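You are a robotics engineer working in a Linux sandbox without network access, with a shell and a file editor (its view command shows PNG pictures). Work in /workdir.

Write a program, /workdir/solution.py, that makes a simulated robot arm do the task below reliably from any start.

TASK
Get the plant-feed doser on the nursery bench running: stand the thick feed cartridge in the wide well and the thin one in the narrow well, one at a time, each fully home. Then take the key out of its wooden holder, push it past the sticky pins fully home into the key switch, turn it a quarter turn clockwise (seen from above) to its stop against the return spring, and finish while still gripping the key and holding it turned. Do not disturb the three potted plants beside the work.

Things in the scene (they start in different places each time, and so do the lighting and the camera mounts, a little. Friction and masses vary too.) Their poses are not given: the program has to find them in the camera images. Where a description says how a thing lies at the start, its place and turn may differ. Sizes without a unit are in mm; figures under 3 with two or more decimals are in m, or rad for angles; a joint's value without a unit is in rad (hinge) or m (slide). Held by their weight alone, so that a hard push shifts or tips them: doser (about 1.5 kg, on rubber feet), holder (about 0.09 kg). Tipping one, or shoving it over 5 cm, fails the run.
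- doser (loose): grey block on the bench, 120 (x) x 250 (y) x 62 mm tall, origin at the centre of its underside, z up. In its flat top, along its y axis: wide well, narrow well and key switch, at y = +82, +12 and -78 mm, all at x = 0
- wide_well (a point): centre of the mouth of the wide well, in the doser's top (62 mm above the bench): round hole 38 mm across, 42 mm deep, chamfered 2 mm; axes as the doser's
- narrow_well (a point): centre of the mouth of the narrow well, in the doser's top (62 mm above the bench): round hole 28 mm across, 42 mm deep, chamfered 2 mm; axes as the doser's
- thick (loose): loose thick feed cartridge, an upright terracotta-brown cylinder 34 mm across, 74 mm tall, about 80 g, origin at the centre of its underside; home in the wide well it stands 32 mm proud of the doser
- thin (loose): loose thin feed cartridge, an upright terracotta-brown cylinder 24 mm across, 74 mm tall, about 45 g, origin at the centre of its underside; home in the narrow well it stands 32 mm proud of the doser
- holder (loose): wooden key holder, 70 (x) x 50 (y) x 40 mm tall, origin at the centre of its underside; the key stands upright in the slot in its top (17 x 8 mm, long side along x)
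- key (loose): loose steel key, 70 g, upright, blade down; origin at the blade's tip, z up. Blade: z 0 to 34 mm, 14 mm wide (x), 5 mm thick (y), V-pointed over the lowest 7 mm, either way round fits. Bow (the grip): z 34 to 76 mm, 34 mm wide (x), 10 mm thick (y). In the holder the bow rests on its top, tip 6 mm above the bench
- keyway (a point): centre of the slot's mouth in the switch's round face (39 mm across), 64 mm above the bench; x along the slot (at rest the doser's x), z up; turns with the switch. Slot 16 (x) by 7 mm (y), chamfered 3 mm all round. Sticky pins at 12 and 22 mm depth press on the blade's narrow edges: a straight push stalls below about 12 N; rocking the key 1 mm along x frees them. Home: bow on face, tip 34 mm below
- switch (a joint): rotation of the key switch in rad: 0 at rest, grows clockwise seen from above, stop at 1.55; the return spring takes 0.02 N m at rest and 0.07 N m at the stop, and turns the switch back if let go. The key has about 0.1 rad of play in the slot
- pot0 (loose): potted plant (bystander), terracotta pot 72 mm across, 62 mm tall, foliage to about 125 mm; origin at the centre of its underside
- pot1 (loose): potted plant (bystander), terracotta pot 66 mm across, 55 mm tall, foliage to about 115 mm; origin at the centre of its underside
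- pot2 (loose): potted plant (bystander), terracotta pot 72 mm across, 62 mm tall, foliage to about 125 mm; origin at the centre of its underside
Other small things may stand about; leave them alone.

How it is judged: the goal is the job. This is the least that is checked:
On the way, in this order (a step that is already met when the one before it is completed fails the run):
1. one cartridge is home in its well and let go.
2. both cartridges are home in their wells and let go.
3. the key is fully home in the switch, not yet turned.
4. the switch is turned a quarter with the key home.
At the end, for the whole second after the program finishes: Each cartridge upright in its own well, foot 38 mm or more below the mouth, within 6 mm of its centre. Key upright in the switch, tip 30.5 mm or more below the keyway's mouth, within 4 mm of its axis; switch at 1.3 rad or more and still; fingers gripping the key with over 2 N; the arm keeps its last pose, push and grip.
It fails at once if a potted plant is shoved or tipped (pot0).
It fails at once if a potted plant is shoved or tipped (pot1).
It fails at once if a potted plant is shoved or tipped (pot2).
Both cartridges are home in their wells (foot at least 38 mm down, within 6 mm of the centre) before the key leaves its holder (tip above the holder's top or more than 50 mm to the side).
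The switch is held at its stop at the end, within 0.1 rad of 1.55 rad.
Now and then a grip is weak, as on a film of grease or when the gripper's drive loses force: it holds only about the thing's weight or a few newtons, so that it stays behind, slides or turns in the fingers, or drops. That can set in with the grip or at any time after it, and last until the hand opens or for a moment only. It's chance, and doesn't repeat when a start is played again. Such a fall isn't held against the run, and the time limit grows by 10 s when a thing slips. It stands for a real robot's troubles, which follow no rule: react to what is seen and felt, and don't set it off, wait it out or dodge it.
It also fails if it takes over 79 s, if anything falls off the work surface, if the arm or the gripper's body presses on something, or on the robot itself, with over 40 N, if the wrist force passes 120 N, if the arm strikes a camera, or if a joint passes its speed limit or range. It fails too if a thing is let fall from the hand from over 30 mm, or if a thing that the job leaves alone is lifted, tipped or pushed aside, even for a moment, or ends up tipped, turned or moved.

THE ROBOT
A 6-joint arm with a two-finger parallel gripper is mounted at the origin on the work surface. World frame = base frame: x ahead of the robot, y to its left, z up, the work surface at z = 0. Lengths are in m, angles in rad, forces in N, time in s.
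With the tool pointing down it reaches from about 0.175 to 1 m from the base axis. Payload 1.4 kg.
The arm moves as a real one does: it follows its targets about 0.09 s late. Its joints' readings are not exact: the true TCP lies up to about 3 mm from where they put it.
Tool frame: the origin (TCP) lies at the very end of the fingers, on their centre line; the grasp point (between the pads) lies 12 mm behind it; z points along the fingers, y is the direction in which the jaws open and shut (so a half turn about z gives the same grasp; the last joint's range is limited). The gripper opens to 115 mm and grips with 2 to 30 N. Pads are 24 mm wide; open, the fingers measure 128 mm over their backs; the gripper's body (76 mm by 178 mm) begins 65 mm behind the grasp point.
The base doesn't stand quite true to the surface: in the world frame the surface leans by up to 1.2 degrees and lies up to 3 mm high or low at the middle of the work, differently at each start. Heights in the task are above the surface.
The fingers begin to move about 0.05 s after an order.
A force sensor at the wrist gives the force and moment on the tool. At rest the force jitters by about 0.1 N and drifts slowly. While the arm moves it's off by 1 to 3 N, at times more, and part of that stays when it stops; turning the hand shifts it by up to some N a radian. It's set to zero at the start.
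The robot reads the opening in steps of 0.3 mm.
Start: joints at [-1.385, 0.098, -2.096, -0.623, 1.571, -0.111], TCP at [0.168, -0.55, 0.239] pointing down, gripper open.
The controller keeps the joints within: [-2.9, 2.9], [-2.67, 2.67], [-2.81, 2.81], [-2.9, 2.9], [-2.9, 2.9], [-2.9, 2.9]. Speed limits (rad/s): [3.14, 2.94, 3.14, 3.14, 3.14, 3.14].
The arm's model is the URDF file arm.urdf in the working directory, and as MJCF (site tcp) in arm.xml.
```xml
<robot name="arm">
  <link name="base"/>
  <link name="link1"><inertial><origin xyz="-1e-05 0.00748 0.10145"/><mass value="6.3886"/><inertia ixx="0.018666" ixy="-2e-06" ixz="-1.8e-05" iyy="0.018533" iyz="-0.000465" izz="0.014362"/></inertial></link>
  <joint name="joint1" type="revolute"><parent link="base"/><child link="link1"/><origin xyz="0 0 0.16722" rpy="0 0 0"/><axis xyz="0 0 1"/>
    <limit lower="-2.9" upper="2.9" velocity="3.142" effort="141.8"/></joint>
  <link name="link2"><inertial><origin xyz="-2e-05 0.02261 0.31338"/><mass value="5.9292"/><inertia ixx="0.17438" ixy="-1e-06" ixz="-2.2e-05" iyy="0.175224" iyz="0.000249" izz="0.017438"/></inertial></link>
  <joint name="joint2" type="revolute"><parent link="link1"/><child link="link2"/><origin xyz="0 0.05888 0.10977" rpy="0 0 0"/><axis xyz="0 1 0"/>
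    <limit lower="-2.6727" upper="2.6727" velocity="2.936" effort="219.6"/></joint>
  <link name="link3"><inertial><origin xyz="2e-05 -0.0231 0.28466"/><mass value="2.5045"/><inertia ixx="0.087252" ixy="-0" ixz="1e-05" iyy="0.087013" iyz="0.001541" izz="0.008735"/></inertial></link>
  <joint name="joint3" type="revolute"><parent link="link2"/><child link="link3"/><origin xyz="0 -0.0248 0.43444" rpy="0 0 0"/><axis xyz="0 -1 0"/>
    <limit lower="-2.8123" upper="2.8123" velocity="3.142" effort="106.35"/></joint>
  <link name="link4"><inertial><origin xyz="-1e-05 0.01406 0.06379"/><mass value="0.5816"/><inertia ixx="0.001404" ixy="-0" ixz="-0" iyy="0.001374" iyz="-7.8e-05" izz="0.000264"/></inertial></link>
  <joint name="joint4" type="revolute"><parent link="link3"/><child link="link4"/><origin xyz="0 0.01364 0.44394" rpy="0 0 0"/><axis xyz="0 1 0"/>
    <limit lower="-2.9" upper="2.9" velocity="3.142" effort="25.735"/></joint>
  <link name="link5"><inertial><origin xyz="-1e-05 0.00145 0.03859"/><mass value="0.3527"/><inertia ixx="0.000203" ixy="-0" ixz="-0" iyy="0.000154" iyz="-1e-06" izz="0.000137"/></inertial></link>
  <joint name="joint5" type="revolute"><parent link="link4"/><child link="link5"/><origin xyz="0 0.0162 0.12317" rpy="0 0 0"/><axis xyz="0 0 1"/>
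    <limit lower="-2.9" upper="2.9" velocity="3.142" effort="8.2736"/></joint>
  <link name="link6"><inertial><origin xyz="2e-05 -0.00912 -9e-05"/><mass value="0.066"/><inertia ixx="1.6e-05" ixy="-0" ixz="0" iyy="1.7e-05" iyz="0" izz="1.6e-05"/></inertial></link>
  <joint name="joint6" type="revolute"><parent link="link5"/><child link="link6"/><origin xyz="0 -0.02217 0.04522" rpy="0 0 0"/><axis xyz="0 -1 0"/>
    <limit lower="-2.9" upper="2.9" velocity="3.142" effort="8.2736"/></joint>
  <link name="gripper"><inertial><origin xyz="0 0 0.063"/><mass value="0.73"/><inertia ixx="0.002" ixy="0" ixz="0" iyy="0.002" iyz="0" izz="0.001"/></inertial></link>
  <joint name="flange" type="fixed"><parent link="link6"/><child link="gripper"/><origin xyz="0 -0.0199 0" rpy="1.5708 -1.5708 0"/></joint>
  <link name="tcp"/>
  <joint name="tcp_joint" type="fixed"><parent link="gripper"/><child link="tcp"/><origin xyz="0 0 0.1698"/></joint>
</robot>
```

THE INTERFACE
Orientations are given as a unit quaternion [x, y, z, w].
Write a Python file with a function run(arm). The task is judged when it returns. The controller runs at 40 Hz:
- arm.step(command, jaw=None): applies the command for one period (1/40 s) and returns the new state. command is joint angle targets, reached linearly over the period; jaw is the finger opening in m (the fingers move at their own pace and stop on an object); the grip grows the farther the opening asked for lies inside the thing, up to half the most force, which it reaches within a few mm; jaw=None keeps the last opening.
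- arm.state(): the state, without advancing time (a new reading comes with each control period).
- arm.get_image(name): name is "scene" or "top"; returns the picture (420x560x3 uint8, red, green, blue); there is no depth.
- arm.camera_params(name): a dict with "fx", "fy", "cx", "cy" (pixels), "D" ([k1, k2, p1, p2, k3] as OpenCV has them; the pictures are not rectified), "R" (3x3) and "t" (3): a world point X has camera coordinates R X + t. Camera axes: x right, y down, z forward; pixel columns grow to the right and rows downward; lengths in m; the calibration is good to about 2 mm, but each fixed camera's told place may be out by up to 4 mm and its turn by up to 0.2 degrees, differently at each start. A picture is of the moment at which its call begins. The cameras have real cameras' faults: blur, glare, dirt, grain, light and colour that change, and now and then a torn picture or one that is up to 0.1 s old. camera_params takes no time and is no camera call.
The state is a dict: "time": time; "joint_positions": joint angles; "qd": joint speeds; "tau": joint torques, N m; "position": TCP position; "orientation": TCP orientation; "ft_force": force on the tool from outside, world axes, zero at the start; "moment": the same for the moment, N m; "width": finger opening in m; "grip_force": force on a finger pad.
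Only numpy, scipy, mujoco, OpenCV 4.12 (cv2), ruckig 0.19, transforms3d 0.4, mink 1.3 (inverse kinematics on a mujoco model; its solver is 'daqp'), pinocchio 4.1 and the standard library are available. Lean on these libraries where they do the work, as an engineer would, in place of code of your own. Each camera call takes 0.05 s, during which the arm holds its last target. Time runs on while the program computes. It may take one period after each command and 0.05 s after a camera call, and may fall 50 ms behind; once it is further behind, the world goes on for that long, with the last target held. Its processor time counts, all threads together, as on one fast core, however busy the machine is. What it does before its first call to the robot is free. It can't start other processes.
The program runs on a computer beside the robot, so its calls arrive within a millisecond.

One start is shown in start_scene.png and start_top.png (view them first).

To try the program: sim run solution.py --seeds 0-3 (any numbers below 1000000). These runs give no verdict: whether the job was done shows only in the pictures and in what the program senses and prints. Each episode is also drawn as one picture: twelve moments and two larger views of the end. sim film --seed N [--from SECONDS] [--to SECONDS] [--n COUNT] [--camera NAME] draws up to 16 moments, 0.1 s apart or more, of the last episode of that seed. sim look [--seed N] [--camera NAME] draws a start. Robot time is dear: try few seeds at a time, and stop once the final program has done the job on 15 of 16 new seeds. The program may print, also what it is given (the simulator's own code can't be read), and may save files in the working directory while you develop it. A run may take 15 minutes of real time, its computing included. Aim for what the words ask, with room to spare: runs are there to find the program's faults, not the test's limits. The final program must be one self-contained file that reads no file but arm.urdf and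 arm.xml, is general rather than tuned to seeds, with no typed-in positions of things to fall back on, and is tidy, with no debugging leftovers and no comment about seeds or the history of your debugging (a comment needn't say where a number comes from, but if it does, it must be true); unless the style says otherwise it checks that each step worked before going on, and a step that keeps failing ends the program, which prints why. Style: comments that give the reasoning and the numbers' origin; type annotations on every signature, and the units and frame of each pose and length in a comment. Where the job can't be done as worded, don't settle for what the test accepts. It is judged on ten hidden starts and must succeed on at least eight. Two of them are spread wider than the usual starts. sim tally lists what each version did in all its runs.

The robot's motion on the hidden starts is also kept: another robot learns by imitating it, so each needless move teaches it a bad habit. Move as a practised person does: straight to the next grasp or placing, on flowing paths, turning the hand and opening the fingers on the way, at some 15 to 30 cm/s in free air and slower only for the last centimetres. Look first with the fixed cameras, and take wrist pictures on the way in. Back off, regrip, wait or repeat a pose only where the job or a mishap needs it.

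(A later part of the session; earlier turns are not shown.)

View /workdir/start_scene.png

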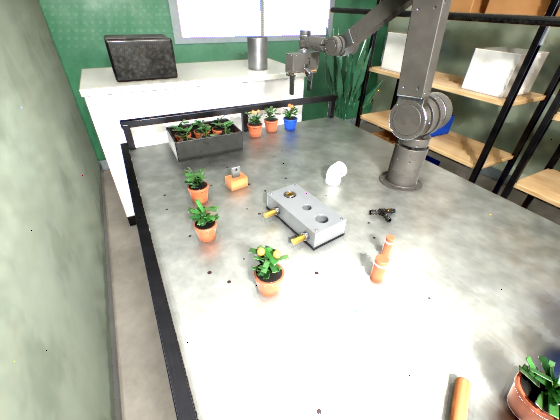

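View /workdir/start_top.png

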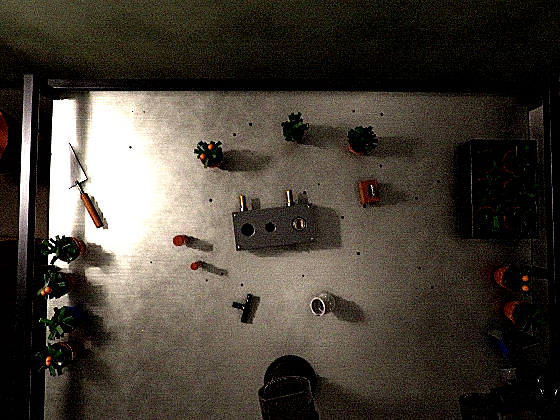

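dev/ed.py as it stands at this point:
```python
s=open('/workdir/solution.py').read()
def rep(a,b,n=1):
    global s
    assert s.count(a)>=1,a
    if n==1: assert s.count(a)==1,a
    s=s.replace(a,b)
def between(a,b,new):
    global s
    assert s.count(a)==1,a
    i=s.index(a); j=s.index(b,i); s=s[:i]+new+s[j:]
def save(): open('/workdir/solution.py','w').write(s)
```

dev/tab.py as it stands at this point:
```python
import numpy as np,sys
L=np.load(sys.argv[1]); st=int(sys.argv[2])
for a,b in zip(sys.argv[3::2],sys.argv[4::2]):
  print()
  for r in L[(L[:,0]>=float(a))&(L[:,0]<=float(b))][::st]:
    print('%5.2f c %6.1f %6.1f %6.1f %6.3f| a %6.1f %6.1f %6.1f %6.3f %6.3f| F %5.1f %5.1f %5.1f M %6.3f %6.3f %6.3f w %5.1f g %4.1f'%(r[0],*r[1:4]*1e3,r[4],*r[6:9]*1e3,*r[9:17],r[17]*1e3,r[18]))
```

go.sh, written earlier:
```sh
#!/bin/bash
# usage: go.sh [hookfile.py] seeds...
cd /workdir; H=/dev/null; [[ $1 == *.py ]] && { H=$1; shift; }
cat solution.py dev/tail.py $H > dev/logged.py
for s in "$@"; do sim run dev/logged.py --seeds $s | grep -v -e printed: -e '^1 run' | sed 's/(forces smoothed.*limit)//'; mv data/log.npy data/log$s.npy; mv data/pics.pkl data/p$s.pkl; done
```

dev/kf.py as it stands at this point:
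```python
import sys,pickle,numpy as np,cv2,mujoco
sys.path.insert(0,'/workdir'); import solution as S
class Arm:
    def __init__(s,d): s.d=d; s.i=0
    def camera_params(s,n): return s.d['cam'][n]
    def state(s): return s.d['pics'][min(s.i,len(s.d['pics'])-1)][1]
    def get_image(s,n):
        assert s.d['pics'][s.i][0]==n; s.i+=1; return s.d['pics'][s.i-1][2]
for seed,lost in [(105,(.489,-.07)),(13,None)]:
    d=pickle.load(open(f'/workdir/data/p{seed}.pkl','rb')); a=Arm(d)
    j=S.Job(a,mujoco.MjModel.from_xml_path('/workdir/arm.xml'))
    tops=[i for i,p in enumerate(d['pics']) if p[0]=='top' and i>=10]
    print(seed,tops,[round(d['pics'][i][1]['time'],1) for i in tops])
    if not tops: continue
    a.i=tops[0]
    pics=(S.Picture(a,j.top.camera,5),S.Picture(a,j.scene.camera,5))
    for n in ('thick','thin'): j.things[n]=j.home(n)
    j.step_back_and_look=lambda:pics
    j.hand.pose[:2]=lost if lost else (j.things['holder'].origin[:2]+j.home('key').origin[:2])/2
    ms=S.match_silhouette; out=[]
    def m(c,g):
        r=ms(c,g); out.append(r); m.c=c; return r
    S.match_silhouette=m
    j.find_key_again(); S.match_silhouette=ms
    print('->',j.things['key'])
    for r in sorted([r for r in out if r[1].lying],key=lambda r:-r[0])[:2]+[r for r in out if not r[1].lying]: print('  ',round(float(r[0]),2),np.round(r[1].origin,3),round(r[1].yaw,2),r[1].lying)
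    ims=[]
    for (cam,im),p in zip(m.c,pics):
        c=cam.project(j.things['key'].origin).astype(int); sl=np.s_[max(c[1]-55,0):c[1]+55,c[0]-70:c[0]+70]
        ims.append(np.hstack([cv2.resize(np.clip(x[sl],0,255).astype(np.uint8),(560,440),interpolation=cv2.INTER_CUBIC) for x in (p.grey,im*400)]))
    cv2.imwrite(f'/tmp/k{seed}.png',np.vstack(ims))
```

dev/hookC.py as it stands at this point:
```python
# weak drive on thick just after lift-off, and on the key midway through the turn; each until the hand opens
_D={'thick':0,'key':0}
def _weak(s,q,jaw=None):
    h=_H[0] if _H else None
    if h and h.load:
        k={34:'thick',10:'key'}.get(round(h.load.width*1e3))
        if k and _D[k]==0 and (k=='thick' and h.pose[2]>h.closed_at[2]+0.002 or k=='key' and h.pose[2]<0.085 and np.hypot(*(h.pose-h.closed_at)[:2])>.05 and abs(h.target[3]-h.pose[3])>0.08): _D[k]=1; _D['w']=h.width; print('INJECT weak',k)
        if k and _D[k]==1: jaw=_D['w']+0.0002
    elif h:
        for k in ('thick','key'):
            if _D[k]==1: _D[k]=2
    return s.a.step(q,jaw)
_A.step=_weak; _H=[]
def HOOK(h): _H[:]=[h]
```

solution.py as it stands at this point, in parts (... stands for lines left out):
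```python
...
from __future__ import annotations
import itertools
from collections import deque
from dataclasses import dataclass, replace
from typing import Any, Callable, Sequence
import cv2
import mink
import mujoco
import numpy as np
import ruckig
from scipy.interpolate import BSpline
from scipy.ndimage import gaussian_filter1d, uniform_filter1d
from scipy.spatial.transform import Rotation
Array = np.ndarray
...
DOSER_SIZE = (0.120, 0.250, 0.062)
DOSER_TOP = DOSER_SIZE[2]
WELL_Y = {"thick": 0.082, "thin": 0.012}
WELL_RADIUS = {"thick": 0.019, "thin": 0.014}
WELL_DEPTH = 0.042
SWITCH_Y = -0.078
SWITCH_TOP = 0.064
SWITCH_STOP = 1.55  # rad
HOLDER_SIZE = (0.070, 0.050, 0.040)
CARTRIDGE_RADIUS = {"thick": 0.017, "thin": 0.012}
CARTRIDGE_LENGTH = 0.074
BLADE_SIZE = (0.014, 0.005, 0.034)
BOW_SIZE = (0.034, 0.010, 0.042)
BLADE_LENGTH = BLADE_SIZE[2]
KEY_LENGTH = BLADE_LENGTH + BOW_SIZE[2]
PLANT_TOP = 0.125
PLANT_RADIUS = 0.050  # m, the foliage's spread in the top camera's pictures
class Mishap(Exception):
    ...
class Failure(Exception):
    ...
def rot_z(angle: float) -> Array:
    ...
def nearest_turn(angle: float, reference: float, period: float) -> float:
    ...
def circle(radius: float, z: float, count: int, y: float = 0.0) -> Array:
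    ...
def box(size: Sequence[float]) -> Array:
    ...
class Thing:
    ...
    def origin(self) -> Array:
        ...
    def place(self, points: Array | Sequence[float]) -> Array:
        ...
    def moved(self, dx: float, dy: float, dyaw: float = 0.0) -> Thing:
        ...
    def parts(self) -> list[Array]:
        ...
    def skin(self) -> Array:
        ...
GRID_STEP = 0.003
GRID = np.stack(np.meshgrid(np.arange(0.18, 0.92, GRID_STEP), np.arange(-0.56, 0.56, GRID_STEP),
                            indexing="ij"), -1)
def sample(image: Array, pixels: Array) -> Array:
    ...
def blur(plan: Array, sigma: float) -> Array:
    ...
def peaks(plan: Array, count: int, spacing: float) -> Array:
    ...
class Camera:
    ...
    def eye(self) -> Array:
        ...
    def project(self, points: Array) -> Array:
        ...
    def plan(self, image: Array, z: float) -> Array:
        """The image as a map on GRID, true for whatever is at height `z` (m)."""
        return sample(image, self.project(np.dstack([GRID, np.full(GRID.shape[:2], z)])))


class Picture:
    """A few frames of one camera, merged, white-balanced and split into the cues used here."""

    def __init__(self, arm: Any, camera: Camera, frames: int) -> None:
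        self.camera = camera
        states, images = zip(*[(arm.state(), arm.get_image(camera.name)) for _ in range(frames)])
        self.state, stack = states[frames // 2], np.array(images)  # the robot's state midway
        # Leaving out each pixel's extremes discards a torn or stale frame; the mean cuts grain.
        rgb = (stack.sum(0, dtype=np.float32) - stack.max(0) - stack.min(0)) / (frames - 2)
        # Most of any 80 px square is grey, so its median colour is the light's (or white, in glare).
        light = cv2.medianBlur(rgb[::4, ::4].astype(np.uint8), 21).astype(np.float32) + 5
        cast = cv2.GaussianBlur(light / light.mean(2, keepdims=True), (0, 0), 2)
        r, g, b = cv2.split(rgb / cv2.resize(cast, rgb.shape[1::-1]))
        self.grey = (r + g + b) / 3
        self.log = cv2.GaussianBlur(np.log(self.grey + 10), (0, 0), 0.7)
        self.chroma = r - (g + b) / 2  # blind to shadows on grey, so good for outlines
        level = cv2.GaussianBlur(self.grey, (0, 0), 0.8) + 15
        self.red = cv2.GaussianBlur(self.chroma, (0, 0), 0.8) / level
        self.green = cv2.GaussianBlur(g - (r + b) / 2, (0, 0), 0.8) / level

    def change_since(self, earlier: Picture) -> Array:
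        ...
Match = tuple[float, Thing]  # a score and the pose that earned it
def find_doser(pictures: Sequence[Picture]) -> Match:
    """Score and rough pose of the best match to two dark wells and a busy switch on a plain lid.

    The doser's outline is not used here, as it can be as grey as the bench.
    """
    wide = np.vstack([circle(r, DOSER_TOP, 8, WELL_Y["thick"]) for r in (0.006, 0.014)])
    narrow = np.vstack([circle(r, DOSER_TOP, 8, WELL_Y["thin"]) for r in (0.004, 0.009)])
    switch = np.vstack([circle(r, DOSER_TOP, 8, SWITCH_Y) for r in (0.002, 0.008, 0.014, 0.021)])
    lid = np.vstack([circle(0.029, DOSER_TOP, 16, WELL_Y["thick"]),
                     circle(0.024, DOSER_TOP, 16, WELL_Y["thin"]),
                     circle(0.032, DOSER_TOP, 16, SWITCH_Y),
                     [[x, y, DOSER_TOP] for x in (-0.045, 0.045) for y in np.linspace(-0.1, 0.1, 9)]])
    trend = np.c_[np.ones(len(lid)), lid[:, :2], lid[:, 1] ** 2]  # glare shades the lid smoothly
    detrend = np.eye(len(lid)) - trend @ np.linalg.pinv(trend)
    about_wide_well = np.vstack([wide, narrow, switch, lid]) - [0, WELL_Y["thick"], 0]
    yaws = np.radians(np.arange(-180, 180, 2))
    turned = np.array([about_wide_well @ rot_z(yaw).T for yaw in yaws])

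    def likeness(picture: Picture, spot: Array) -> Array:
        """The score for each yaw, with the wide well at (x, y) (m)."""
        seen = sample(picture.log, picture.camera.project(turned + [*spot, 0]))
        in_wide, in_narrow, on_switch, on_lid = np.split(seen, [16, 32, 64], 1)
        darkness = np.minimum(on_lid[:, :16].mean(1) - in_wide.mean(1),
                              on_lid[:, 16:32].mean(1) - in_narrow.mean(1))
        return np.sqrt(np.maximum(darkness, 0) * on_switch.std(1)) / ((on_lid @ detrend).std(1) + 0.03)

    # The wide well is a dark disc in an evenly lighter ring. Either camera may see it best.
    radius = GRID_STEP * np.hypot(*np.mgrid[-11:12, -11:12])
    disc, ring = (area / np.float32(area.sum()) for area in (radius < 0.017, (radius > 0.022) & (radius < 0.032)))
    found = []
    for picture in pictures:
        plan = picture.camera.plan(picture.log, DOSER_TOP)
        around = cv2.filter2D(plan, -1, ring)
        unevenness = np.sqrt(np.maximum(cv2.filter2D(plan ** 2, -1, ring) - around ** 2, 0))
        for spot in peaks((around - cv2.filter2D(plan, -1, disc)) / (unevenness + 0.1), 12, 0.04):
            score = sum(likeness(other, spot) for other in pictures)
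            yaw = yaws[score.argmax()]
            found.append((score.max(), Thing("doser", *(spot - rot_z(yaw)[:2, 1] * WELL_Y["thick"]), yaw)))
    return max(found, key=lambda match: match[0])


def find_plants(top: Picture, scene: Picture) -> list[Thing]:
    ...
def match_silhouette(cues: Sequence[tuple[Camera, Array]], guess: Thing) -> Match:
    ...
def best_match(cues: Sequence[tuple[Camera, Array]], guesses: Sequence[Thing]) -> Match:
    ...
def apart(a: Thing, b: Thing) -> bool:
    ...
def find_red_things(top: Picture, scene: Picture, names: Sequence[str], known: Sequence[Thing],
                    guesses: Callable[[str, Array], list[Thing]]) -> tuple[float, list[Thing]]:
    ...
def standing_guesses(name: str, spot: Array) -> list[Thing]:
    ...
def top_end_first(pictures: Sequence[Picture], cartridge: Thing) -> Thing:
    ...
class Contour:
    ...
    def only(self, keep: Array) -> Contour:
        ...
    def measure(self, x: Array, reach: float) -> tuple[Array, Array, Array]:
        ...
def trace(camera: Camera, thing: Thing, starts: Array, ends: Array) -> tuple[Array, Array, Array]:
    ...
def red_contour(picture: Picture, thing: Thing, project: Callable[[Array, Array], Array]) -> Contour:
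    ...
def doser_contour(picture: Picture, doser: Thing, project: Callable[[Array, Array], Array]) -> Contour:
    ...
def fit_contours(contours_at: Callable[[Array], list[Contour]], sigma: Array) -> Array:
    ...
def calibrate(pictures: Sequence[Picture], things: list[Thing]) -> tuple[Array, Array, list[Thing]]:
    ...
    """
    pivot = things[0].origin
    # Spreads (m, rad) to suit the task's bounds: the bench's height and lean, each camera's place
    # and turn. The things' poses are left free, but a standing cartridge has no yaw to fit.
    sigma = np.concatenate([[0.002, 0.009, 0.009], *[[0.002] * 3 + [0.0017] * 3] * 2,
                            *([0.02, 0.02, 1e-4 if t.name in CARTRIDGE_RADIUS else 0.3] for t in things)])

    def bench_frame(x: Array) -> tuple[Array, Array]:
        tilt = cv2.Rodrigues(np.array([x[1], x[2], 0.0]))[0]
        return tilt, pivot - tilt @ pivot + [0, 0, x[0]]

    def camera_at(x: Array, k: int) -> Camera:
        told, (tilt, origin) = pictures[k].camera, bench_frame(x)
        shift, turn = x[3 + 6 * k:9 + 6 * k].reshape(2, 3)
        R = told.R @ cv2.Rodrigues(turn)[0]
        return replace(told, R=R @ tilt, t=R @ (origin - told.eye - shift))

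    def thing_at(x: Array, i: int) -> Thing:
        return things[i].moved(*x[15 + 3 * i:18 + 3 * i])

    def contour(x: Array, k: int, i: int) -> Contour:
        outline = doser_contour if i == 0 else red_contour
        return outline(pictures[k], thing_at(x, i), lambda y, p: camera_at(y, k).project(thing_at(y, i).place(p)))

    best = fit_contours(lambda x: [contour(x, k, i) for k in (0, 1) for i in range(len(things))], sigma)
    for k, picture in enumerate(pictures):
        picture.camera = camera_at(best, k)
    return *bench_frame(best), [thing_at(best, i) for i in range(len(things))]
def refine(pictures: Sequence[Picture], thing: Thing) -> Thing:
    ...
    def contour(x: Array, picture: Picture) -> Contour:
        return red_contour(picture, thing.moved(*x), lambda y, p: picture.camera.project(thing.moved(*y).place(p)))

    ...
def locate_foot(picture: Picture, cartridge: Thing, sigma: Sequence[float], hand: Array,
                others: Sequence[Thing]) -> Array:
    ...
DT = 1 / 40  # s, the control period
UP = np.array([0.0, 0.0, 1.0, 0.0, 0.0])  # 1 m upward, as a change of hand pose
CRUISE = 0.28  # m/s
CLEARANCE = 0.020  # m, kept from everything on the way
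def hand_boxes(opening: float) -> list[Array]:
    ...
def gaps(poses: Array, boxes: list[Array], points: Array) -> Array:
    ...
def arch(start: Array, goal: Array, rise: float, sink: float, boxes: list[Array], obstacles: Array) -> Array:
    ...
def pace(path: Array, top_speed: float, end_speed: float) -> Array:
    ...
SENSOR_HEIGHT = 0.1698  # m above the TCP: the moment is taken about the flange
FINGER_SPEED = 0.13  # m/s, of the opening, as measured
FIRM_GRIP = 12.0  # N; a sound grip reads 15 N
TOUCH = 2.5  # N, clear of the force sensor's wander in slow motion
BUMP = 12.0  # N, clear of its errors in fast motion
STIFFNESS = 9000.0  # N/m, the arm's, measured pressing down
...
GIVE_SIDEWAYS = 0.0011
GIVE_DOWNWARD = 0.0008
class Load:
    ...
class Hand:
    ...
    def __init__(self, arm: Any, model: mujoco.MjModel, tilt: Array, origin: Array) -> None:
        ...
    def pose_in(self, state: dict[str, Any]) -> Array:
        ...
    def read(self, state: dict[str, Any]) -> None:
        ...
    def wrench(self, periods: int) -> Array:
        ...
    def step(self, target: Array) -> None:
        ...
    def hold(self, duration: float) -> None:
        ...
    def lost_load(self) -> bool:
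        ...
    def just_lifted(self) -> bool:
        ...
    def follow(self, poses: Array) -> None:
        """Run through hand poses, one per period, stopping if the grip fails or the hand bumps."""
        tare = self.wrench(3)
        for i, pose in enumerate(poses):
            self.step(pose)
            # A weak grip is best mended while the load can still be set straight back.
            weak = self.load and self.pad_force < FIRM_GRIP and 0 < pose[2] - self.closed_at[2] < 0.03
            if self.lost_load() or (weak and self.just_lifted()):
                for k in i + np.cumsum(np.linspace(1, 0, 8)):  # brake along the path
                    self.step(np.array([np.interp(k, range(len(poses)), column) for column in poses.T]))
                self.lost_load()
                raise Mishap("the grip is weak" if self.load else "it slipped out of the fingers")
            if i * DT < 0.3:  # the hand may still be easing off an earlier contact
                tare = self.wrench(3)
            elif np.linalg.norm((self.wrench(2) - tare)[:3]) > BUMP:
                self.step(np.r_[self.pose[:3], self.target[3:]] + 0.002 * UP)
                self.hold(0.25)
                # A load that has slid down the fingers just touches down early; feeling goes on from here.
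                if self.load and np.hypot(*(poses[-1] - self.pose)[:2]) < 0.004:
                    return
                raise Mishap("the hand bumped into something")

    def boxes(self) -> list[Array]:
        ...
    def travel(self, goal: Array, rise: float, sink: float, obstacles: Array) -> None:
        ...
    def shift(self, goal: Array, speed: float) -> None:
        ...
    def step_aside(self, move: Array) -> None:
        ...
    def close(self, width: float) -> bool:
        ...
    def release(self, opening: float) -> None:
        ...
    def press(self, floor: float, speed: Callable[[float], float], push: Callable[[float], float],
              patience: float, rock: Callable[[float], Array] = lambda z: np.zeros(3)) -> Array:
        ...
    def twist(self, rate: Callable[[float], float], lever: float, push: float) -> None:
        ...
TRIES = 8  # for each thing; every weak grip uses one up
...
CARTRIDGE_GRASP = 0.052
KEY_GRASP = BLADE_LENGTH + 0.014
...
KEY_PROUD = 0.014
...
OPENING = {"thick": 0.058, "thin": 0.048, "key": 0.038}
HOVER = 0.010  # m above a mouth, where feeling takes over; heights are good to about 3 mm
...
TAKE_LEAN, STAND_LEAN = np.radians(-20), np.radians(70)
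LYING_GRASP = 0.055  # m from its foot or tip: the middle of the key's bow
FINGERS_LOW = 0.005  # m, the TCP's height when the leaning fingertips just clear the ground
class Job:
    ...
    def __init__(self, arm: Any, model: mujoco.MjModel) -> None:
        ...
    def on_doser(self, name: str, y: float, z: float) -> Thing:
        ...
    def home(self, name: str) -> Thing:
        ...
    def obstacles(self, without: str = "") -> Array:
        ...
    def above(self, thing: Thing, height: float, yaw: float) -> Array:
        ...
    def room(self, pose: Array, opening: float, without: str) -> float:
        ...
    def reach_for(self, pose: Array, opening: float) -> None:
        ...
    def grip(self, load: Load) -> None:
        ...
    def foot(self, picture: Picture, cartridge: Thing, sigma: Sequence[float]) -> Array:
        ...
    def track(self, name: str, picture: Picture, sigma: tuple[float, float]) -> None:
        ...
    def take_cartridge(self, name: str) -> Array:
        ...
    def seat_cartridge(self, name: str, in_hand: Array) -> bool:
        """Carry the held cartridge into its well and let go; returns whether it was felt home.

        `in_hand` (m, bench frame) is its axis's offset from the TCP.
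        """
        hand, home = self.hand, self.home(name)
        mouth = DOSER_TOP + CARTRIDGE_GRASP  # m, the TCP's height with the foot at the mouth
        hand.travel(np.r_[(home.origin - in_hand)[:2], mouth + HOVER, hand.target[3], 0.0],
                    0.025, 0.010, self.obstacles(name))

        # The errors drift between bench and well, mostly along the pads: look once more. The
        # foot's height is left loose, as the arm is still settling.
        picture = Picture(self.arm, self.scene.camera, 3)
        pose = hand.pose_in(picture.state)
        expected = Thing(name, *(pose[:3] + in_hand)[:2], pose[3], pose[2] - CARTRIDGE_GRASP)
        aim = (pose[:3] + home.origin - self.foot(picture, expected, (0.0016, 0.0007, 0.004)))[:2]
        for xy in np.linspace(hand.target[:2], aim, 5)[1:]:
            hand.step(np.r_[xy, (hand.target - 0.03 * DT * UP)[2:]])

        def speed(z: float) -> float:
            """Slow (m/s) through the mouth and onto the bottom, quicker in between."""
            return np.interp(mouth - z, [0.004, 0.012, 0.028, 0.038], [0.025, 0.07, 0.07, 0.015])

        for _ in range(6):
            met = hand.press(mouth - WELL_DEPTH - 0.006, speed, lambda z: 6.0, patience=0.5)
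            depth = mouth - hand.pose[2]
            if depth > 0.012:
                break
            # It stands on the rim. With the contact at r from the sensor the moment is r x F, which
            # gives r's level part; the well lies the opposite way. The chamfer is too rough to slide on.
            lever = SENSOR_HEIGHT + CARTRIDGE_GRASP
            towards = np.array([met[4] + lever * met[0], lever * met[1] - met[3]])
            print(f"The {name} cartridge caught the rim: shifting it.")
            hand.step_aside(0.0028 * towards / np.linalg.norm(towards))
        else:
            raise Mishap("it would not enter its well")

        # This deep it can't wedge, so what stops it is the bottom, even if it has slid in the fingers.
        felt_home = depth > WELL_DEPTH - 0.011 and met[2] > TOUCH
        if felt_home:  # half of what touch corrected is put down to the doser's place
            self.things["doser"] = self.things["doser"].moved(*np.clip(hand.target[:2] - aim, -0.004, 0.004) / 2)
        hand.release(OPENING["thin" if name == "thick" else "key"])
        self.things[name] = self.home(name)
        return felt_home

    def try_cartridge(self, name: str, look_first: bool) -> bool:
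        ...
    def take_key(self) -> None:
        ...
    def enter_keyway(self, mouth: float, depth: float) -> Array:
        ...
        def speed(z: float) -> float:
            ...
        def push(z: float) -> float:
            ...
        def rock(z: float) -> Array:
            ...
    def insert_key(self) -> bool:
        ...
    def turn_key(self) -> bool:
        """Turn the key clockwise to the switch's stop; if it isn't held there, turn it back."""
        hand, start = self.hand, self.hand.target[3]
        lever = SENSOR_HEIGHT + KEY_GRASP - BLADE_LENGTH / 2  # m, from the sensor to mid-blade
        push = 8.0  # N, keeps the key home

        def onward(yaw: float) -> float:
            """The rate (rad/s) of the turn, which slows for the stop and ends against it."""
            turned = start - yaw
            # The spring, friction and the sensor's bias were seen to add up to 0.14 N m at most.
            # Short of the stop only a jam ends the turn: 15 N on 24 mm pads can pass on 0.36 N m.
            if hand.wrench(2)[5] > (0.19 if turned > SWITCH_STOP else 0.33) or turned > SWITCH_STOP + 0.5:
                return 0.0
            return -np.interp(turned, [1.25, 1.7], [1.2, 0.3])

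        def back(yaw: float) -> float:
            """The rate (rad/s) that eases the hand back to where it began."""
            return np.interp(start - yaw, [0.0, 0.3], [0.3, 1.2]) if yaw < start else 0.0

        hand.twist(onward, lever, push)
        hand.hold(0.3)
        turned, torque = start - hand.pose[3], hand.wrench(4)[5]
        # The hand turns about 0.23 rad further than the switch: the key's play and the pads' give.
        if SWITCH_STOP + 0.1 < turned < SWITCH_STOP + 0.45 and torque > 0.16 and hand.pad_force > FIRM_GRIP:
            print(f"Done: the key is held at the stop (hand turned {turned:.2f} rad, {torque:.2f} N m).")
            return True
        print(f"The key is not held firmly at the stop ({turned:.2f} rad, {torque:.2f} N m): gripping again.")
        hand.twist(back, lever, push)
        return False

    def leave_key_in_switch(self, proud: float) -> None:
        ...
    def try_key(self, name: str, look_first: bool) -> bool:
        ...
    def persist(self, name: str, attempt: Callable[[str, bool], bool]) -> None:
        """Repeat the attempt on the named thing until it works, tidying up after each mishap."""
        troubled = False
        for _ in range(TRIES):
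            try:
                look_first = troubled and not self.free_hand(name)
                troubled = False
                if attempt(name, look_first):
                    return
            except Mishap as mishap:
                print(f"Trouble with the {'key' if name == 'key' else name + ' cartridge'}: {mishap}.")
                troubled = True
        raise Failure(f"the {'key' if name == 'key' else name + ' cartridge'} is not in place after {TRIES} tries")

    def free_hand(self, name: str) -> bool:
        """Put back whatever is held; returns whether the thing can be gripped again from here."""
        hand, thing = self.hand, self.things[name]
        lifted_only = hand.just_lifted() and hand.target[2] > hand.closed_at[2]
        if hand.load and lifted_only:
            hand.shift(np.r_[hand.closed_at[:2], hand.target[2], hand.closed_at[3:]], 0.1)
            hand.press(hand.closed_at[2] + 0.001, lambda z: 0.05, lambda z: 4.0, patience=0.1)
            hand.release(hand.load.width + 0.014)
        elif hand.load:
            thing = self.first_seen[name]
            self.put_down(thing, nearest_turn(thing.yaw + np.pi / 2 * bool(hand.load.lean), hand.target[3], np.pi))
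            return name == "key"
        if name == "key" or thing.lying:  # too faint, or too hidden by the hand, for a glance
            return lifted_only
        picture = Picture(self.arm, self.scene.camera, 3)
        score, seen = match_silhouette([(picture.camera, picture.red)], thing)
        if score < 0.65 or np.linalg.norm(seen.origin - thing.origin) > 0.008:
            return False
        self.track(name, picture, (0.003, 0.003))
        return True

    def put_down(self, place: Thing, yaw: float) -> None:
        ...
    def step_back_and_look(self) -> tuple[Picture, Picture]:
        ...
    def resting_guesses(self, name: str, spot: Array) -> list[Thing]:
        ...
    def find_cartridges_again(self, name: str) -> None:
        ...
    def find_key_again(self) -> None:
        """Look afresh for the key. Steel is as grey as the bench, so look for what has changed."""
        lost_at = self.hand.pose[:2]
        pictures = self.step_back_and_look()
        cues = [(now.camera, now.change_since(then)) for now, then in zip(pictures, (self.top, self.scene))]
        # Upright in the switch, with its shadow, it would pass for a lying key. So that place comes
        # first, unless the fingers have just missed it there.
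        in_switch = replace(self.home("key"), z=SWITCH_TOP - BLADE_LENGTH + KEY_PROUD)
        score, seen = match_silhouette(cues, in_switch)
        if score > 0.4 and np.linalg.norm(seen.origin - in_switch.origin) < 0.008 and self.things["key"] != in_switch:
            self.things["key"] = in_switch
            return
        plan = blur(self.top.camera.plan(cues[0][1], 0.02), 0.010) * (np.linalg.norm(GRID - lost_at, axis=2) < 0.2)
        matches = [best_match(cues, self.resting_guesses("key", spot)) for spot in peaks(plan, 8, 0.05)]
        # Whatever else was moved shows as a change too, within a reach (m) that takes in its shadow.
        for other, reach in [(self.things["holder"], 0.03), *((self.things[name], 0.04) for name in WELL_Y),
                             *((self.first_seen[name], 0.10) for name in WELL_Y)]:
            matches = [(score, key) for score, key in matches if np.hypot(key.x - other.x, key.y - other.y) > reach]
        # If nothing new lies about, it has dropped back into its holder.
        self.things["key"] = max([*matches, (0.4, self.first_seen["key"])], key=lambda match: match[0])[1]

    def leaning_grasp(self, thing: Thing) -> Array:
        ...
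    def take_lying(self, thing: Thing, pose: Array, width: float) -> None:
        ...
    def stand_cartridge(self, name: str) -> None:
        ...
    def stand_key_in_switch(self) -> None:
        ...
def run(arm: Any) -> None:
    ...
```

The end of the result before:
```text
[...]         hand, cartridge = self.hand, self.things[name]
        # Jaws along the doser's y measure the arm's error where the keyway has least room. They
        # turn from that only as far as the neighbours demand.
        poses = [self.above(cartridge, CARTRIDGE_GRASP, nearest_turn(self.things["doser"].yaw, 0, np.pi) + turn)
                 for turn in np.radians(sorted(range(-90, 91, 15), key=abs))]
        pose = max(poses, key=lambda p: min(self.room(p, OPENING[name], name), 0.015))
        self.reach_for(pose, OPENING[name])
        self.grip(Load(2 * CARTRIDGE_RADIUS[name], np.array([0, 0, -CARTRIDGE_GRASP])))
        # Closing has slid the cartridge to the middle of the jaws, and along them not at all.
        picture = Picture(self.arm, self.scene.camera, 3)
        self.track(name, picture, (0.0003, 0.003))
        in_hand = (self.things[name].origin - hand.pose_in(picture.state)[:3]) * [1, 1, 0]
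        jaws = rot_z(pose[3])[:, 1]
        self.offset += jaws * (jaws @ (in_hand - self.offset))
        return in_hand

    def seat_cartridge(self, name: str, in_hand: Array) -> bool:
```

```bash
cd /workdir && cat > /tmp/e6.py <<'EOF'
import sys; sys.path.insert(0,'dev')
from ed import rep, between, save
rep('''    def __init__(self, arm: Any, camera: Camera, frames: int) -> None:
''','''    def __init__(self, arm: Any, camera: Camera, frames: int) -> None:
        """Take three or more frames now; each costs 0.05 s."""
''')
rep('''    def bench_frame(x: Array) -> tuple[Array, Array]:
''','''    def bench_frame(x: Array) -> tuple[Array, Array]:
        """The bench's rotation and origin (m, base frame) for the fit parameters `x`."""
''')
rep('''    def camera_at(x: Array, k: int) -> Camera:
''','''    def camera_at(x: Array, k: int) -> Camera:
        """Camera `k`, corrected, in the bench frame."""
''')
rep('''    def thing_at(x: Array, i: int) -> Thing:
''','''    def thing_at(x: Array, i: int) -> Thing:
        """Thing `i`, corrected, in the bench frame."""
''')
rep('''    def contour(x: Array, k: int, i: int) -> Contour:
''','''    def contour(x: Array, k: int, i: int) -> Contour:
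        """The edges of thing `i` as camera `k` should see them."""
''')
rep('''        return outline(pictures[k], thing_at(x, i), lambda y, p: camera_at(y, k).project(thing_at(y, i).place(p)))''',
'''        return outline(pictures[k], thing_at(x, i),
                       lambda y, p: camera_at(y, k).project(thing_at(y, i).place(p)))''')
rep('''        return red_contour(picture, thing.moved(*x), lambda y, p: picture.camera.project(thing.moved(*y).place(p)))''',
'''        """Its outline when moved by `x` (m, m, rad; bench frame)."""
        return red_contour(picture, thing.moved(*x),
                           lambda y, p: picture.camera.project(thing.moved(*y).place(p)))''')
rep('''    disc, ring = (area / np.float32(area.sum()) for area in (radius < 0.017, (radius > 0.022) & (radius < 0.032)))''',
'''    disc, ring = (area / np.float32(area.sum())
                  for area in (radius < 0.017, (radius > 0.022) & (radius < 0.032)))''')
rep('''        if score > 0.4 and np.linalg.norm(seen.origin - in_switch.origin) < 0.008 and self.things["key"] != in_switch:
''','''        there = score > 0.4 and np.linalg.norm(seen.origin - in_switch.origin) < 0.008
        if there and self.things["key"] != in_switch:
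''')
rep('''        plan = blur(self.top.camera.plan(cues[0][1], 0.02), 0.010) * (np.linalg.norm(GRID - lost_at, axis=2) < 0.2)
''','''        nearby = np.linalg.norm(GRID - lost_at, axis=2) < 0.2
        plan = blur(self.top.camera.plan(cues[0][1], 0.02), 0.010) * nearby
''')
rep('''            matches = [(score, key) for score, key in matches if np.hypot(key.x - other.x, key.y - other.y) > reach]
''','''            matches = [(score, key) for score, key in matches
                       if np.hypot(key.x - other.x, key.y - other.y) > reach]
''')
rep('''        troubled = False
        for _ in range(TRIES):''','''        title = "key" if name == "key" else f"{name} cartridge"
        troubled = False
        for _ in range(TRIES):''')
rep('''{'key' if name == 'key' else name + ' cartridge'}''','{title}',2)
rep('''            self.things["doser"] = self.things["doser"].moved(*np.clip(hand.target[:2] - aim, -0.004, 0.004) / 2)
''','''            correction = np.clip(hand.target[:2] - aim, -0.004, 0.004)
            self.things["doser"] = self.things["doser"].moved(*correction / 2)
''')
rep('''        if SWITCH_STOP + 0.1 < turned < SWITCH_STOP + 0.45 and torque > 0.16 and hand.pad_force > FIRM_GRIP:''','''        if 0.1 < turned - SWITCH_STOP < 0.45 and torque > 0.16 and hand.pad_force > FIRM_GRIP:''')
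rep('''            self.put_down(thing, nearest_turn(thing.yaw + np.pi / 2 * bool(hand.load.lean), hand.target[3], np.pi))
''','''            yaw = thing.yaw + np.pi / 2 * bool(hand.load.lean)  # leaning, the jaws hold the key's edges
            self.put_down(thing, nearest_turn(yaw, hand.target[3], np.pi))
''')
save()
EOF
python /tmp/e6.py; awk 'length>110{print FILENAME":"NR": "$0}' solution.py; sed -n '/def free_hand/,/def step_back/p' solution.py; python -c "import solution"
```

```text
solution.py:464:             weights = weights / np.hypot(1, miss / (0.4 * reach)) / (contour.accuracy * np.sqrt(len(miss) / 2))
solution.py:940:         poses = [self.above(cartridge, CARTRIDGE_GRASP, nearest_turn(self.things["doser"].yaw, 0, np.pi) + turn)
    def free_hand(self, name: str) -> bool:
        """Put back whatever is held; returns whether the thing can be gripped again from here."""
        hand, thing = self.hand, self.things[name]
        lifted_only = hand.just_lifted() and hand.target[2] > hand.closed_at[2]
        if hand.load and lifted_only:
            hand.shift(np.r_[hand.closed_at[:2], hand.target[2], hand.closed_at[3:]], 0.1)
            hand.press(hand.closed_at[2] + 0.001, lambda z: 0.05, lambda z: 4.0, patience=0.1)
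            hand.release(hand.load.width + 0.014)
        elif hand.load:
            thing = self.first_seen[name]
            yaw = thing.yaw + np.pi / 2 * bool(hand.load.lean)  # leaning, the jaws hold the key's edges
            self.put_down(thing, nearest_turn(yaw, hand.target[3], np.pi))
            return name == "key"
        if name == "key" or thing.lying:  # too faint, or too hidden by the hand, for a glance
            return lifted_only
        picture = Picture(self.arm, self.scene.camera, 3)
        score, seen = match_silhouette([(picture.camera, picture.red)], thing)
        if score < 0.65 or np.linalg.norm(seen.origin - thing.origin) > 0.008:
            return False
        self.track(name, picture, (0.003, 0.003))
        return True

    def put_down(self, place: Thing, yaw: float) -> None:
        """Set the held thing down at `place`, with the hand at `yaw` (rad), and let go."""
        hand, load = self.hand, self.hand.load
        foot = Rotation.from_euler("ZY", [yaw, load.lean]).apply(load.foot)
        down = np.r_[place.origin - self.offset - foot, yaw, load.lean]
        hover = HOVER + (BLADE_LENGTH if place.name == "key" else 0.005)
        hand.travel(down + hover * UP, 0.05, 0.01, self.obstacles(place.name))
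        hand.press(down[2] - 0.01, lambda z: 0.02, lambda z: 4.0, patience=0.3)
        hand.release(load.width + 0.024)
        self.things[place.name] = place

    def step_back_and_look(self) -> tuple[Picture, Picture]:
```

```bash
cd /workdir && cat > /tmp/e7.py <<'EOF'
import sys; sys.path.insert(0,'dev')
from ed import rep, between, save
rep('''        for i, pose in enumerate(poses):
            self.step(pose)
            # A weak grip is best mended while the load can still be set straight back.
            weak = self.load and self.pad_force < FIRM_GRIP and 0 < pose[2] - self.closed_at[2] < 0.03
            if self.lost_load() or (weak and self.just_lifted()):
''','''        for i, pose in enumerate(poses):
            lifting = self.target[2] + 0.0001 < pose[2] < self.closed_at[2] + 0.03 and self.just_lifted()
            self.step(pose)
            # A weak grip is best mended while the load can still be set straight back.
            if self.lost_load() or (self.load and lifting and self.pad_force < FIRM_GRIP):
''')
rep('''            weights = weights / np.hypot(1, miss / (0.4 * reach)) / (contour.accuracy * np.sqrt(len(miss) / 2))
''','''            weights /= np.hypot(1, miss / (0.4 * reach)) * contour.accuracy * np.sqrt(len(miss) / 2)
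''')
rep('''        poses = [self.above(cartridge, CARTRIDGE_GRASP, nearest_turn(self.things["doser"].yaw, 0, np.pi) + turn)
''','''        yaw = nearest_turn(self.things["doser"].yaw, 0, np.pi)
        poses = [self.above(cartridge, CARTRIDGE_GRASP, yaw + turn)
''')
save()
EOF
python /tmp/e7.py
cat > dev/hookD.py <<'EOF'
# weak drive from the first closing on thick and on the key, until the hand opens
_D={'thick':0,'key':0}; _W={'thick':0.0337,'key':0.0100}; _N=[None]
_pers=Job.persist
def _pp(self,name,att): _N[0]=name; return _pers(self,name,att)
Job.persist=_pp
def _weak(s,q,jaw=None):
    k=_N[0]
    if k in _D:
        if jaw==0.0 and _D[k]==0: _D[k]=1; print('INJECT weak',k)
        if _D[k]==1:
            if jaw==0.0: jaw=_W[k]
            else: _D[k]=2
    return s.a.step(q,jaw)
_A.step=_weak
EOF
dev/go.sh dev/hookD.py 106; python dev/tab.py data/log106.npy 4 5.0 8.2 | cut -c1-140
```

```text
seed 106: ran (30.07 s, 0.32 s of it while the program computed)
  peaks : {'wrist_N': 19.12, 'joint_speed': 0.37}
    [4.97] INJECT weak thick
    [5.72] Trouble with the thick cartridge: the grip is weak.
    [5.97] press z 52.9 dxy [0. 0.] F [ 0.6 -0.1  0.3] maxlat 0.9 maxFz 0.3
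    [11.29] press z 73.0 dxy [-0.1 -0.7] F [-2.9  1.2 11.9] maxlat 3.9 maxFz 12.0
    [17.79] press z 72.7 dxy [-0.1  0. ] F [-1.9  0.9 10.9] maxlat 2.5 maxFz 11.1
    [19.79] INJECT weak key
    [21.02] Trouble with the key: the grip is weak.
    [21.44] press z 54.1 dxy [0.  0.1] F [0.6 0.1 1.1] maxlat 2.0 maxFz 5.6
    [26.37] press z 77.9 dxy [ 1.9 -1.7] F [-3.   3.3 18.6] maxlat 5.6 maxFz 18.6
    [28.77] Done: the key is held at the stop (hand turned 1.77 rad, 0.27 N m).
seed 106 drawn, picture: /workdir/pics/film_99_106.png

 5.02 c  496.5  313.9   52.0 -0.036| a  495.3  313.5   51.9 -0.036  0.002| F  -0.3  -0.6   0.0 M -0.010  0.002  0.018 w  58.0 g  0.0
 5.12 c  496.5  313.9   52.0 -0.036| a  496.2  313.9   52.3 -0.036 -0.000| F  -0.4  -0.6   0.1 M -0.015  0.007  0.011 w  48.1 g  0.0
 5.22 c  496.5  313.9   52.0 -0.036| a  496.5  314.0   52.5 -0.036 -0.001| F  -0.6  -0.4   0.2 M -0.020  0.021  0.005 w  36.2 g  0.1
 5.32 c  496.5  313.9   52.0 -0.036| a  496.5  314.0   52.5 -0.036 -0.001| F  -0.5  -0.7   0.1 M -0.058  0.013  0.004 w  34.0 g  0.6
 5.57 c  496.5  313.9   54.4 -0.036| a  496.5  314.0   52.5 -0.036 -0.001| F  -0.5  -0.3  -0.7 M -0.000  0.008  0.020 w  33.8 g  5.1
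 5.67 c  496.5  313.9   58.1 -0.036| a  496.1  313.8   54.0 -0.036  0.002| F  -1.1  -0.4  -0.8 M -0.022  0.018  0.009 w  33.8 g  5.1
 5.77 c  496.5  313.9   57.1 -0.036| a  496.8  314.2   58.5 -0.036 -0.001| F  -1.0  -0.6  -0.3 M -0.012  0.001  0.003 w  33.8 g  5.1
 5.87 c  496.5  313.9   52.1 -0.036| a  497.5  314.5   58.7 -0.036 -0.004| F  -0.5  -0.3  -0.1 M  0.009  0.000  0.007 w  33.8 g  5.1
 5.97 c  496.5  313.9   49.0 -0.036| a  497.0  314.2   52.9 -0.036 -0.003| F  -0.1  -0.4  -0.8 M -0.001  0.005  0.008 w  33.8 g  5.1
 6.07 c  496.5  313.9   49.0 -0.036| a  496.8  313.9   48.5 -0.036 -0.000| F  -0.6  -0.9  -0.1 M -0.013  0.010  0.009 w  37.2 g  0.0
 6.32 c  496.5  313.9   49.0 -0.036| a  496.6  313.9   48.5 -0.036  0.000| F  -0.5  -0.5   0.1 M -0.007  0.014  0.013 w  48.9 g  0.0
 6.42 c  496.5  313.9   49.6 -0.036| a  496.8  314.0   49.0 -0.036 -0.000| F  -0.4  -0.4  -0.0 M -0.003  0.009  0.014 w  56.7 g  0.0
 6.52 c  496.6  314.0   50.5 -0.036| a  496.7  313.9   49.6 -0.036 -0.000| F  -0.7  -0.6  -0.0 M -0.012  0.002  0.015 w  57.7 g  0.0
 6.62 c  496.7  314.1   51.4 -0.036| a  496.8  314.0   50.7 -0.036 -0.000| F  -0.6  -0.4   0.1 M -0.014  0.010  0.012 w  58.0 g  0.0
 6.72 c  496.8  314.2   52.0 -0.036| a  496.8  314.0   51.8 -0.036 -0.000| F  -0.8  -0.6   0.1 M -0.014  0.007  0.009 w  58.0 g  0.0
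 6.82 c  496.8  314.2   52.0 -0.036| a  496.9  314.1   52.3 -0.036 -0.001| F  -0.5  -0.4   0.1 M -0.014  0.014  0.006 w  48.1 g  0.0
 6.92 c  496.8  314.2   52.0 -0.036| a  496.9  314.1   52.3 -0.036 -0.000| F  -0.3  -0.9   0.3 M -0.080 -0.026  0.015 w  33.5 g 15.4
 7.17 c  496.8  314.2   54.5 -0.036| a  496.8  314.1   52.3 -0.036 -0.000| F  -0.2  -0.2   0.5 M  0.051 -0.056  0.004 w  33.5 g 15.0
 7.27 c  496.8  314.1   64.4 -0.036| a  495.7  313.5   54.0 -0.036  0.005| F  -0.7  -0.3  -1.7 M -0.012  0.009  0.007 w  33.5 g 15.0
 7.37 c  497.2  312.9   82.6 -0.036| a  495.1  313.2   64.5 -0.036  0.007| F  -0.4   0.0  -0.8 M -0.001  0.007  0.015 w  33.5 g 15.0
 7.47 c  498.7  308.4  106.7 -0.036| a  495.7  311.8   84.7 -0.035  0.006| F   0.7  -0.3  -1.2 M  0.028  0.006  0.015 w  33.5 g 15.0
 7.57 c  502.0  298.4  128.8 -0.036| a  497.8  306.8  110.4 -0.034  0.003| F  -0.7   0.5  -1.1 M  0.041  0.018  0.008 w  33.5 g 15.0
 7.67 c  507.7  281.4  144.5 -0.036| a  502.6  296.2  134.4 -0.033 -0.003| F  -0.6   0.2   0.7 M  0.037  0.034  0.001 w  33.5 g 15.0
 7.77 c  515.2  259.0  153.1 -0.036| a  510.0  278.6  150.9 -0.033 -0.007| F  -0.3   0.4   0.2 M  0.031  0.016  0.007 w  33.5 g 15.0
 7.87 c  523.7  233.5  156.6 -0.036| a  517.9  255.3  158.3 -0.033 -0.007| F  -0.7  -0.3   0.2 M  0.014  0.014 -0.002 w  33.5 g 15.0
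 7.97 c  532.5  207.3  157.5 -0.036| a  525.9  229.0  159.8 -0.034 -0.005| F  -1.3   0.4  -0.6 M -0.009  0.017  0.006 w  33.5 g 15.0
 8.07 c  541.3  181.0  157.7 -0.036| a  534.3  202.3  159.3 -0.035 -0.003| F  -0.3  -0.1  -0.5 M -0.016  0.010  0.002 w  33.5 g 15.0
 8.17 c  550.1  154.8  157.9 -0.036| a  542.9  175.8  159.1 -0.036 -0.002| F  -0.3   0.4  -0.2 M -0.007 -0.016  0.003 w  33.5 g 15.0
```

```bash
cd /workdir && cat > /tmp/e8.py <<'EOF'
import sys; sys.path.insert(0,'dev')
from ed import rep, between, save
rep('''patience=0.1)
''','''patience=0.1)
            hand.step(np.r_[hand.target[:2], hand.pose[2], hand.target[3:]])  # the target had run on ahead
''')
save()
EOF
python /tmp/e8.py; md5sum solution.py; sim run solution.py --seeds 200-203
```

```text
ae59c5e1a3fa3a21a35d1523a21d8ba5  solution.py
seed 200: ran (25.97 s, 0.42 s of it while the program computed)
  peaks (forces smoothed over 0.04 s; joint_speed as a share of its limit): {'wrist_N': 20.12, 'joint_speed': 0.38}
  printed:
    Done: the key is held at the stop (hand turned 1.78 rad, 0.31 N m).
seed 201: ran (24.78 s, 0.38 s of it while the program computed)
  peaks (forces smoothed over 0.04 s; joint_speed as a share of its limit): {'wrist_N': 23.96, 'joint_speed': 0.38}
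  printed:
    Done: the key is held at the stop (hand turned 1.78 rad, 0.30 N m).
seed 202: ran (29.22 s, 0.47 s of it while the program computed)
  peaks (forces smoothed over 0.04 s; joint_speed as a share of its limit): {'wrist_N': 17.81, 'joint_speed': 0.39}
  printed:
    Trouble with the key: the grip is weak.
    Done: the key is held at the stop (hand turned 1.77 rad, 0.29 N m).
seed 203: ran (7.42 s, 2.12 s of it while the program computed)
  peaks (forces smoothed over 0.04 s; joint_speed as a share of its limit): {'wrist_N': 0.02, 'joint_speed': 0.0}
  printed:
    Stopped: the doser, a cartridge or the key holder is not to be seen.
seed 200 drawn, picture: /workdir/pics/film_103_200.png
seed 201 drawn, picture: /workdir/pics/film_103_201.png
seed 202 drawn, picture: /workdir/pics/film_103_202.png
4 run
```

View /workdir/pics/film_103_200.png

```bash
cd /workdir && cat dev/tp.py; ls dev data | head -120; sim look --seed 203
```

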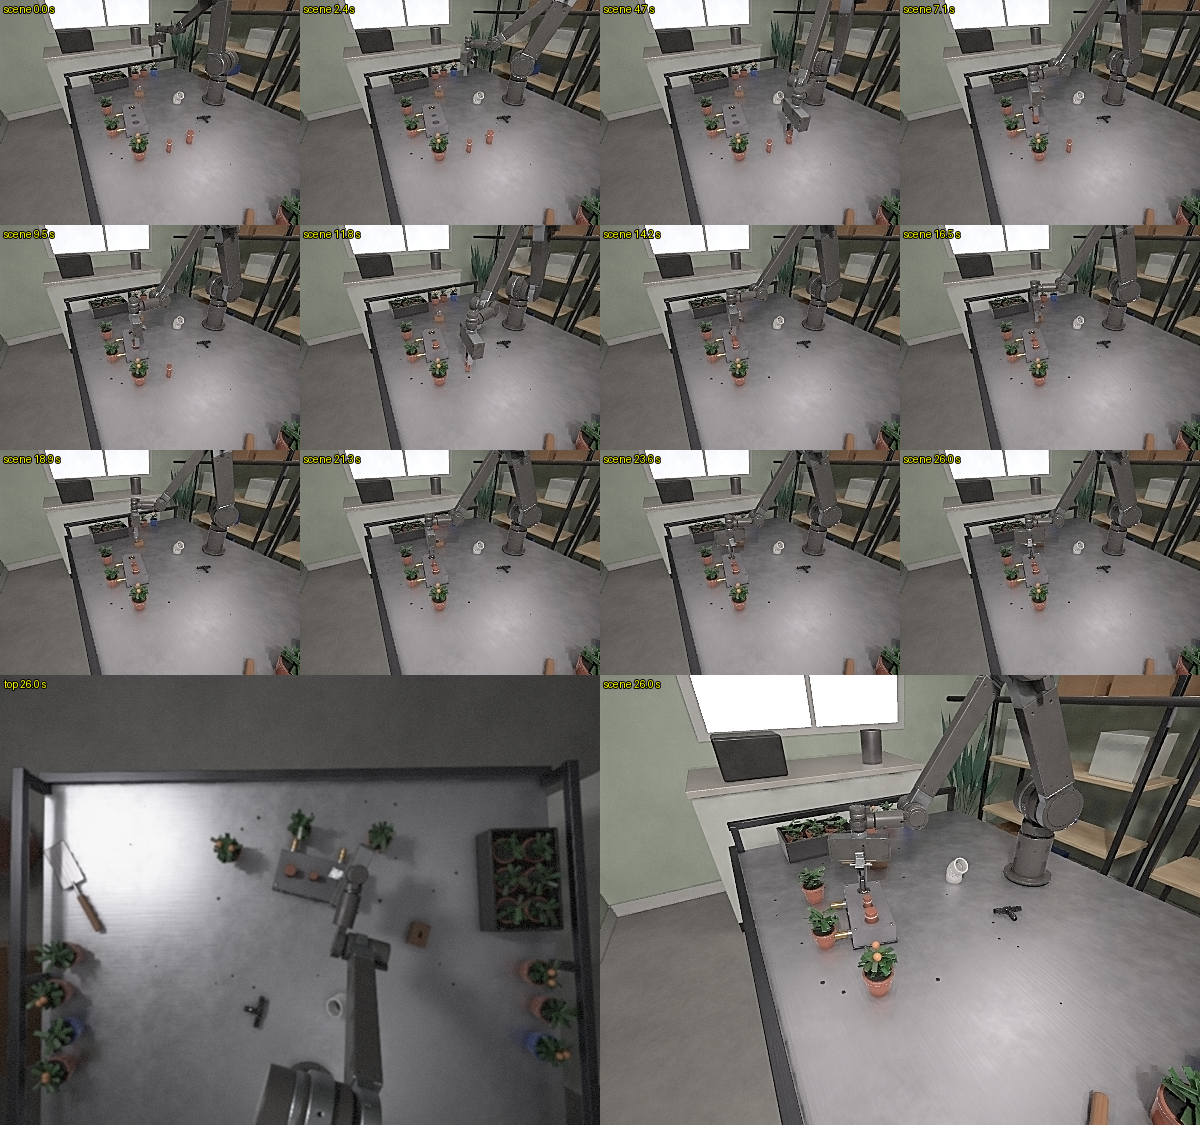

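```text
import sys,pickle,time,glob; sys.path.insert(0,'.')
import solution as S, numpy as np, cv2, mujoco
from multiprocessing import Pool
class Fake:
    def __init__(s,d): s.d=d; s.i={'top':0,'scene':0}
    def state(s): return s.d['st']
    def camera_params(s,n): return s.d['cam'][n]
    def get_image(s,n): s.i[n]+=1; return s.d['im'][n][(s.i[n]-1)%5]
sc=[]
def mx(a,*b,**k):
    if not b and isinstance(a,list) and len(a)==24 and isinstance(a[0],tuple) and getattr(a[0][1],'name','')=='doser':
        r=max(a,**k); sc.append(('2nd',round(float(max(m[0] for m in a if np.hypot(m[1].x-r[1].x,m[1].y-r[1].y)>.02 or abs(m[1].yaw-r[1].yaw)>.3)),1)))
    return max(a,*b,**k)
S.max=mx
for f in ('find_doser','find_red_things'):
    def w(*a,_f=getattr(S,f)):
        r=_f(*a); sc.append(round(float(r[0]),2)); return r
    setattr(S,f,w)
def one(s):
    sc.clear(); d=pickle.load(open(f'data/s{s}.pkl','rb')); t=time.process_time()
    try: j=S.Job(Fake(d),mujoco.MjModel.from_xml_path('arm.xml')); t=time.process_time()-t
    except S.Failure: return np.zeros((330,945,3),np.uint8),f'{s} FAIL {sc}'
    row=[]
    for p,b in ((j.top,(120,95,450,315)),(j.scene,(130,130,430,350))):
        im=cv2.resize((255*(np.median(d['im'][p.camera.name],0)/255)**.7).astype(np.uint8)[...,::-1].copy(),None,fx=2,fy=2)
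        for th in [*j.things.values(),*j.plants]:
            pts=[th.skin()[32:48]] if th.name=='plant' else [th.place(q) for q in th.parts()]
            for q in pts: cv2.polylines(im,[cv2.convexHull((p.camera.project(q)*2+.5).round().astype(np.int32))],True,{'thick':(255,0,0),'thin':(0,200,0)}.get(th.name,(255,0,255)),1)
        im=cv2.resize(im[2*b[1]:2*b[3],2*b[0]:2*b[2]],None,fx=.75,fy=.75,interpolation=cv2.INTER_AREA); cv2.putText(im,str(s),(5,20),0,.6,(0,255,255),2); row.append(im)
    return np.hstack(row),f"{s} {sc} t={t:.2f} tilt {np.round(j.hand.tilt[2,:2]*1e3)} "+' '.join(f'{n}({q.x:.2f},{q.y:.2f},{q.yaw:.1f})' for n,q in j.things.items() if n!='key')
seeds=list(range(100,148))+list(range(16))
R=Pool(4).map(one,seeds)
for r in R: print(r[1])
for g in range(0,48,12): cv2.imwrite(f'/tmp/z{g//12}.png',np.vstack([np.hstack([R[i][0],R[i+1][0]]) for i in range(g,g+12,2)]))
data:
c0.pkl
c11.pkl
c13.pkl
c14.pkl
c15.pkl
c2.pkl
c3.pkl
c4.pkl
c6.pkl
c7.pkl
c8.pkl
c9.pkl
log0.npy
log101.npy
log102.npy
log103.npy
log104.npy
log105.npy
log106.npy
log109.npy
log11.npy
log110.npy
log111.npy
log122.npy
log13.npy
log14.npy
log146.npy
log147.npy
log15.npy
log2.npy
log3.npy
log4.npy
log6.npy
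log7.npy
log8.npy
log9.npy
p101.pkl
p102.pkl
p103.pkl
p104.pkl
p105.pkl
p106.pkl
p109.pkl
p110.pkl
p111.pkl
p122.pkl
p13.pkl
p14.pkl
p146.pkl
p147.pkl
p3.pkl
p6.pkl
p7.pkl
p9.pkl
s0.pkl
s1.pkl
s10.pkl
s100.pkl
s101.pkl
s102.pkl
s103.pkl
s104.pkl
s105.pkl
s106.pkl
s107.pkl
s108.pkl
s109.pkl
s11.pkl
s110.pkl
s111.pkl
s112.pkl
s113.pkl
s114.pkl
s115.pkl
s116.pkl
s117.pkl
s118.pkl
s119.pkl
s12.pkl
s120.pkl
s121.pkl
s122.pkl
s123.pkl
s124.pkl
s125.pkl
s126.pkl
s127.pkl
s128.pkl
s129.pkl
s13.pkl
s130.pkl
s131.pkl
s132.pkl
s133.pkl
s134.pkl
s135.pkl
s136.pkl
s137.pkl
s138.pkl
s139.pkl
s14.pkl
s140.pkl
s141.pkl
s142.pkl
s143.pkl
s144.pkl
s145.pkl
s146.pkl
s147.pkl
s15.pkl
s2.pkl
s3.pkl
s4.pkl
s5.pkl
s6.pkl
s7.pkl
s8.pkl
s9.pkl

picture: /workdir/pics/look_2.png
```

View /workdir/pics/look_2.png

```bash
cd /workdir && ls dev; grep -l "'im'" dev/* *.py
```

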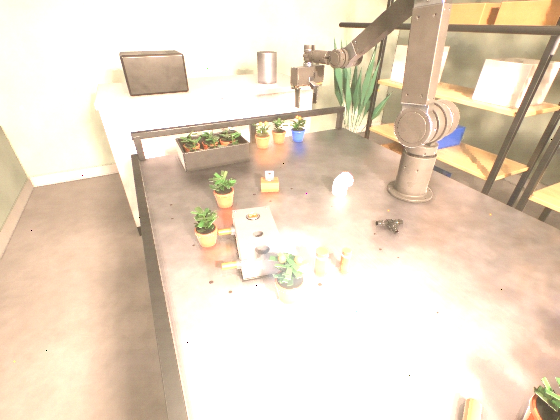

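```text
capture.py
ed.py
go.sh
hook.py
hookA.py
hookB.py
hookC.py
hookD.py
hook_key.py
hv.py
kf.py
logged.py
mkdrop.sh
mont.py
mot.py
plot.py
probe.py
probe_main.py
tab.py
tail.py
th.py
th2.py
tp.py
tv.py
vis.py
z.py
dev/capture.py
dev/mont.py
dev/probe.py
dev/probe_main.py
dev/th.py
dev/th2.py
dev/tp.py
dev/tv.py
dev/z.py
```

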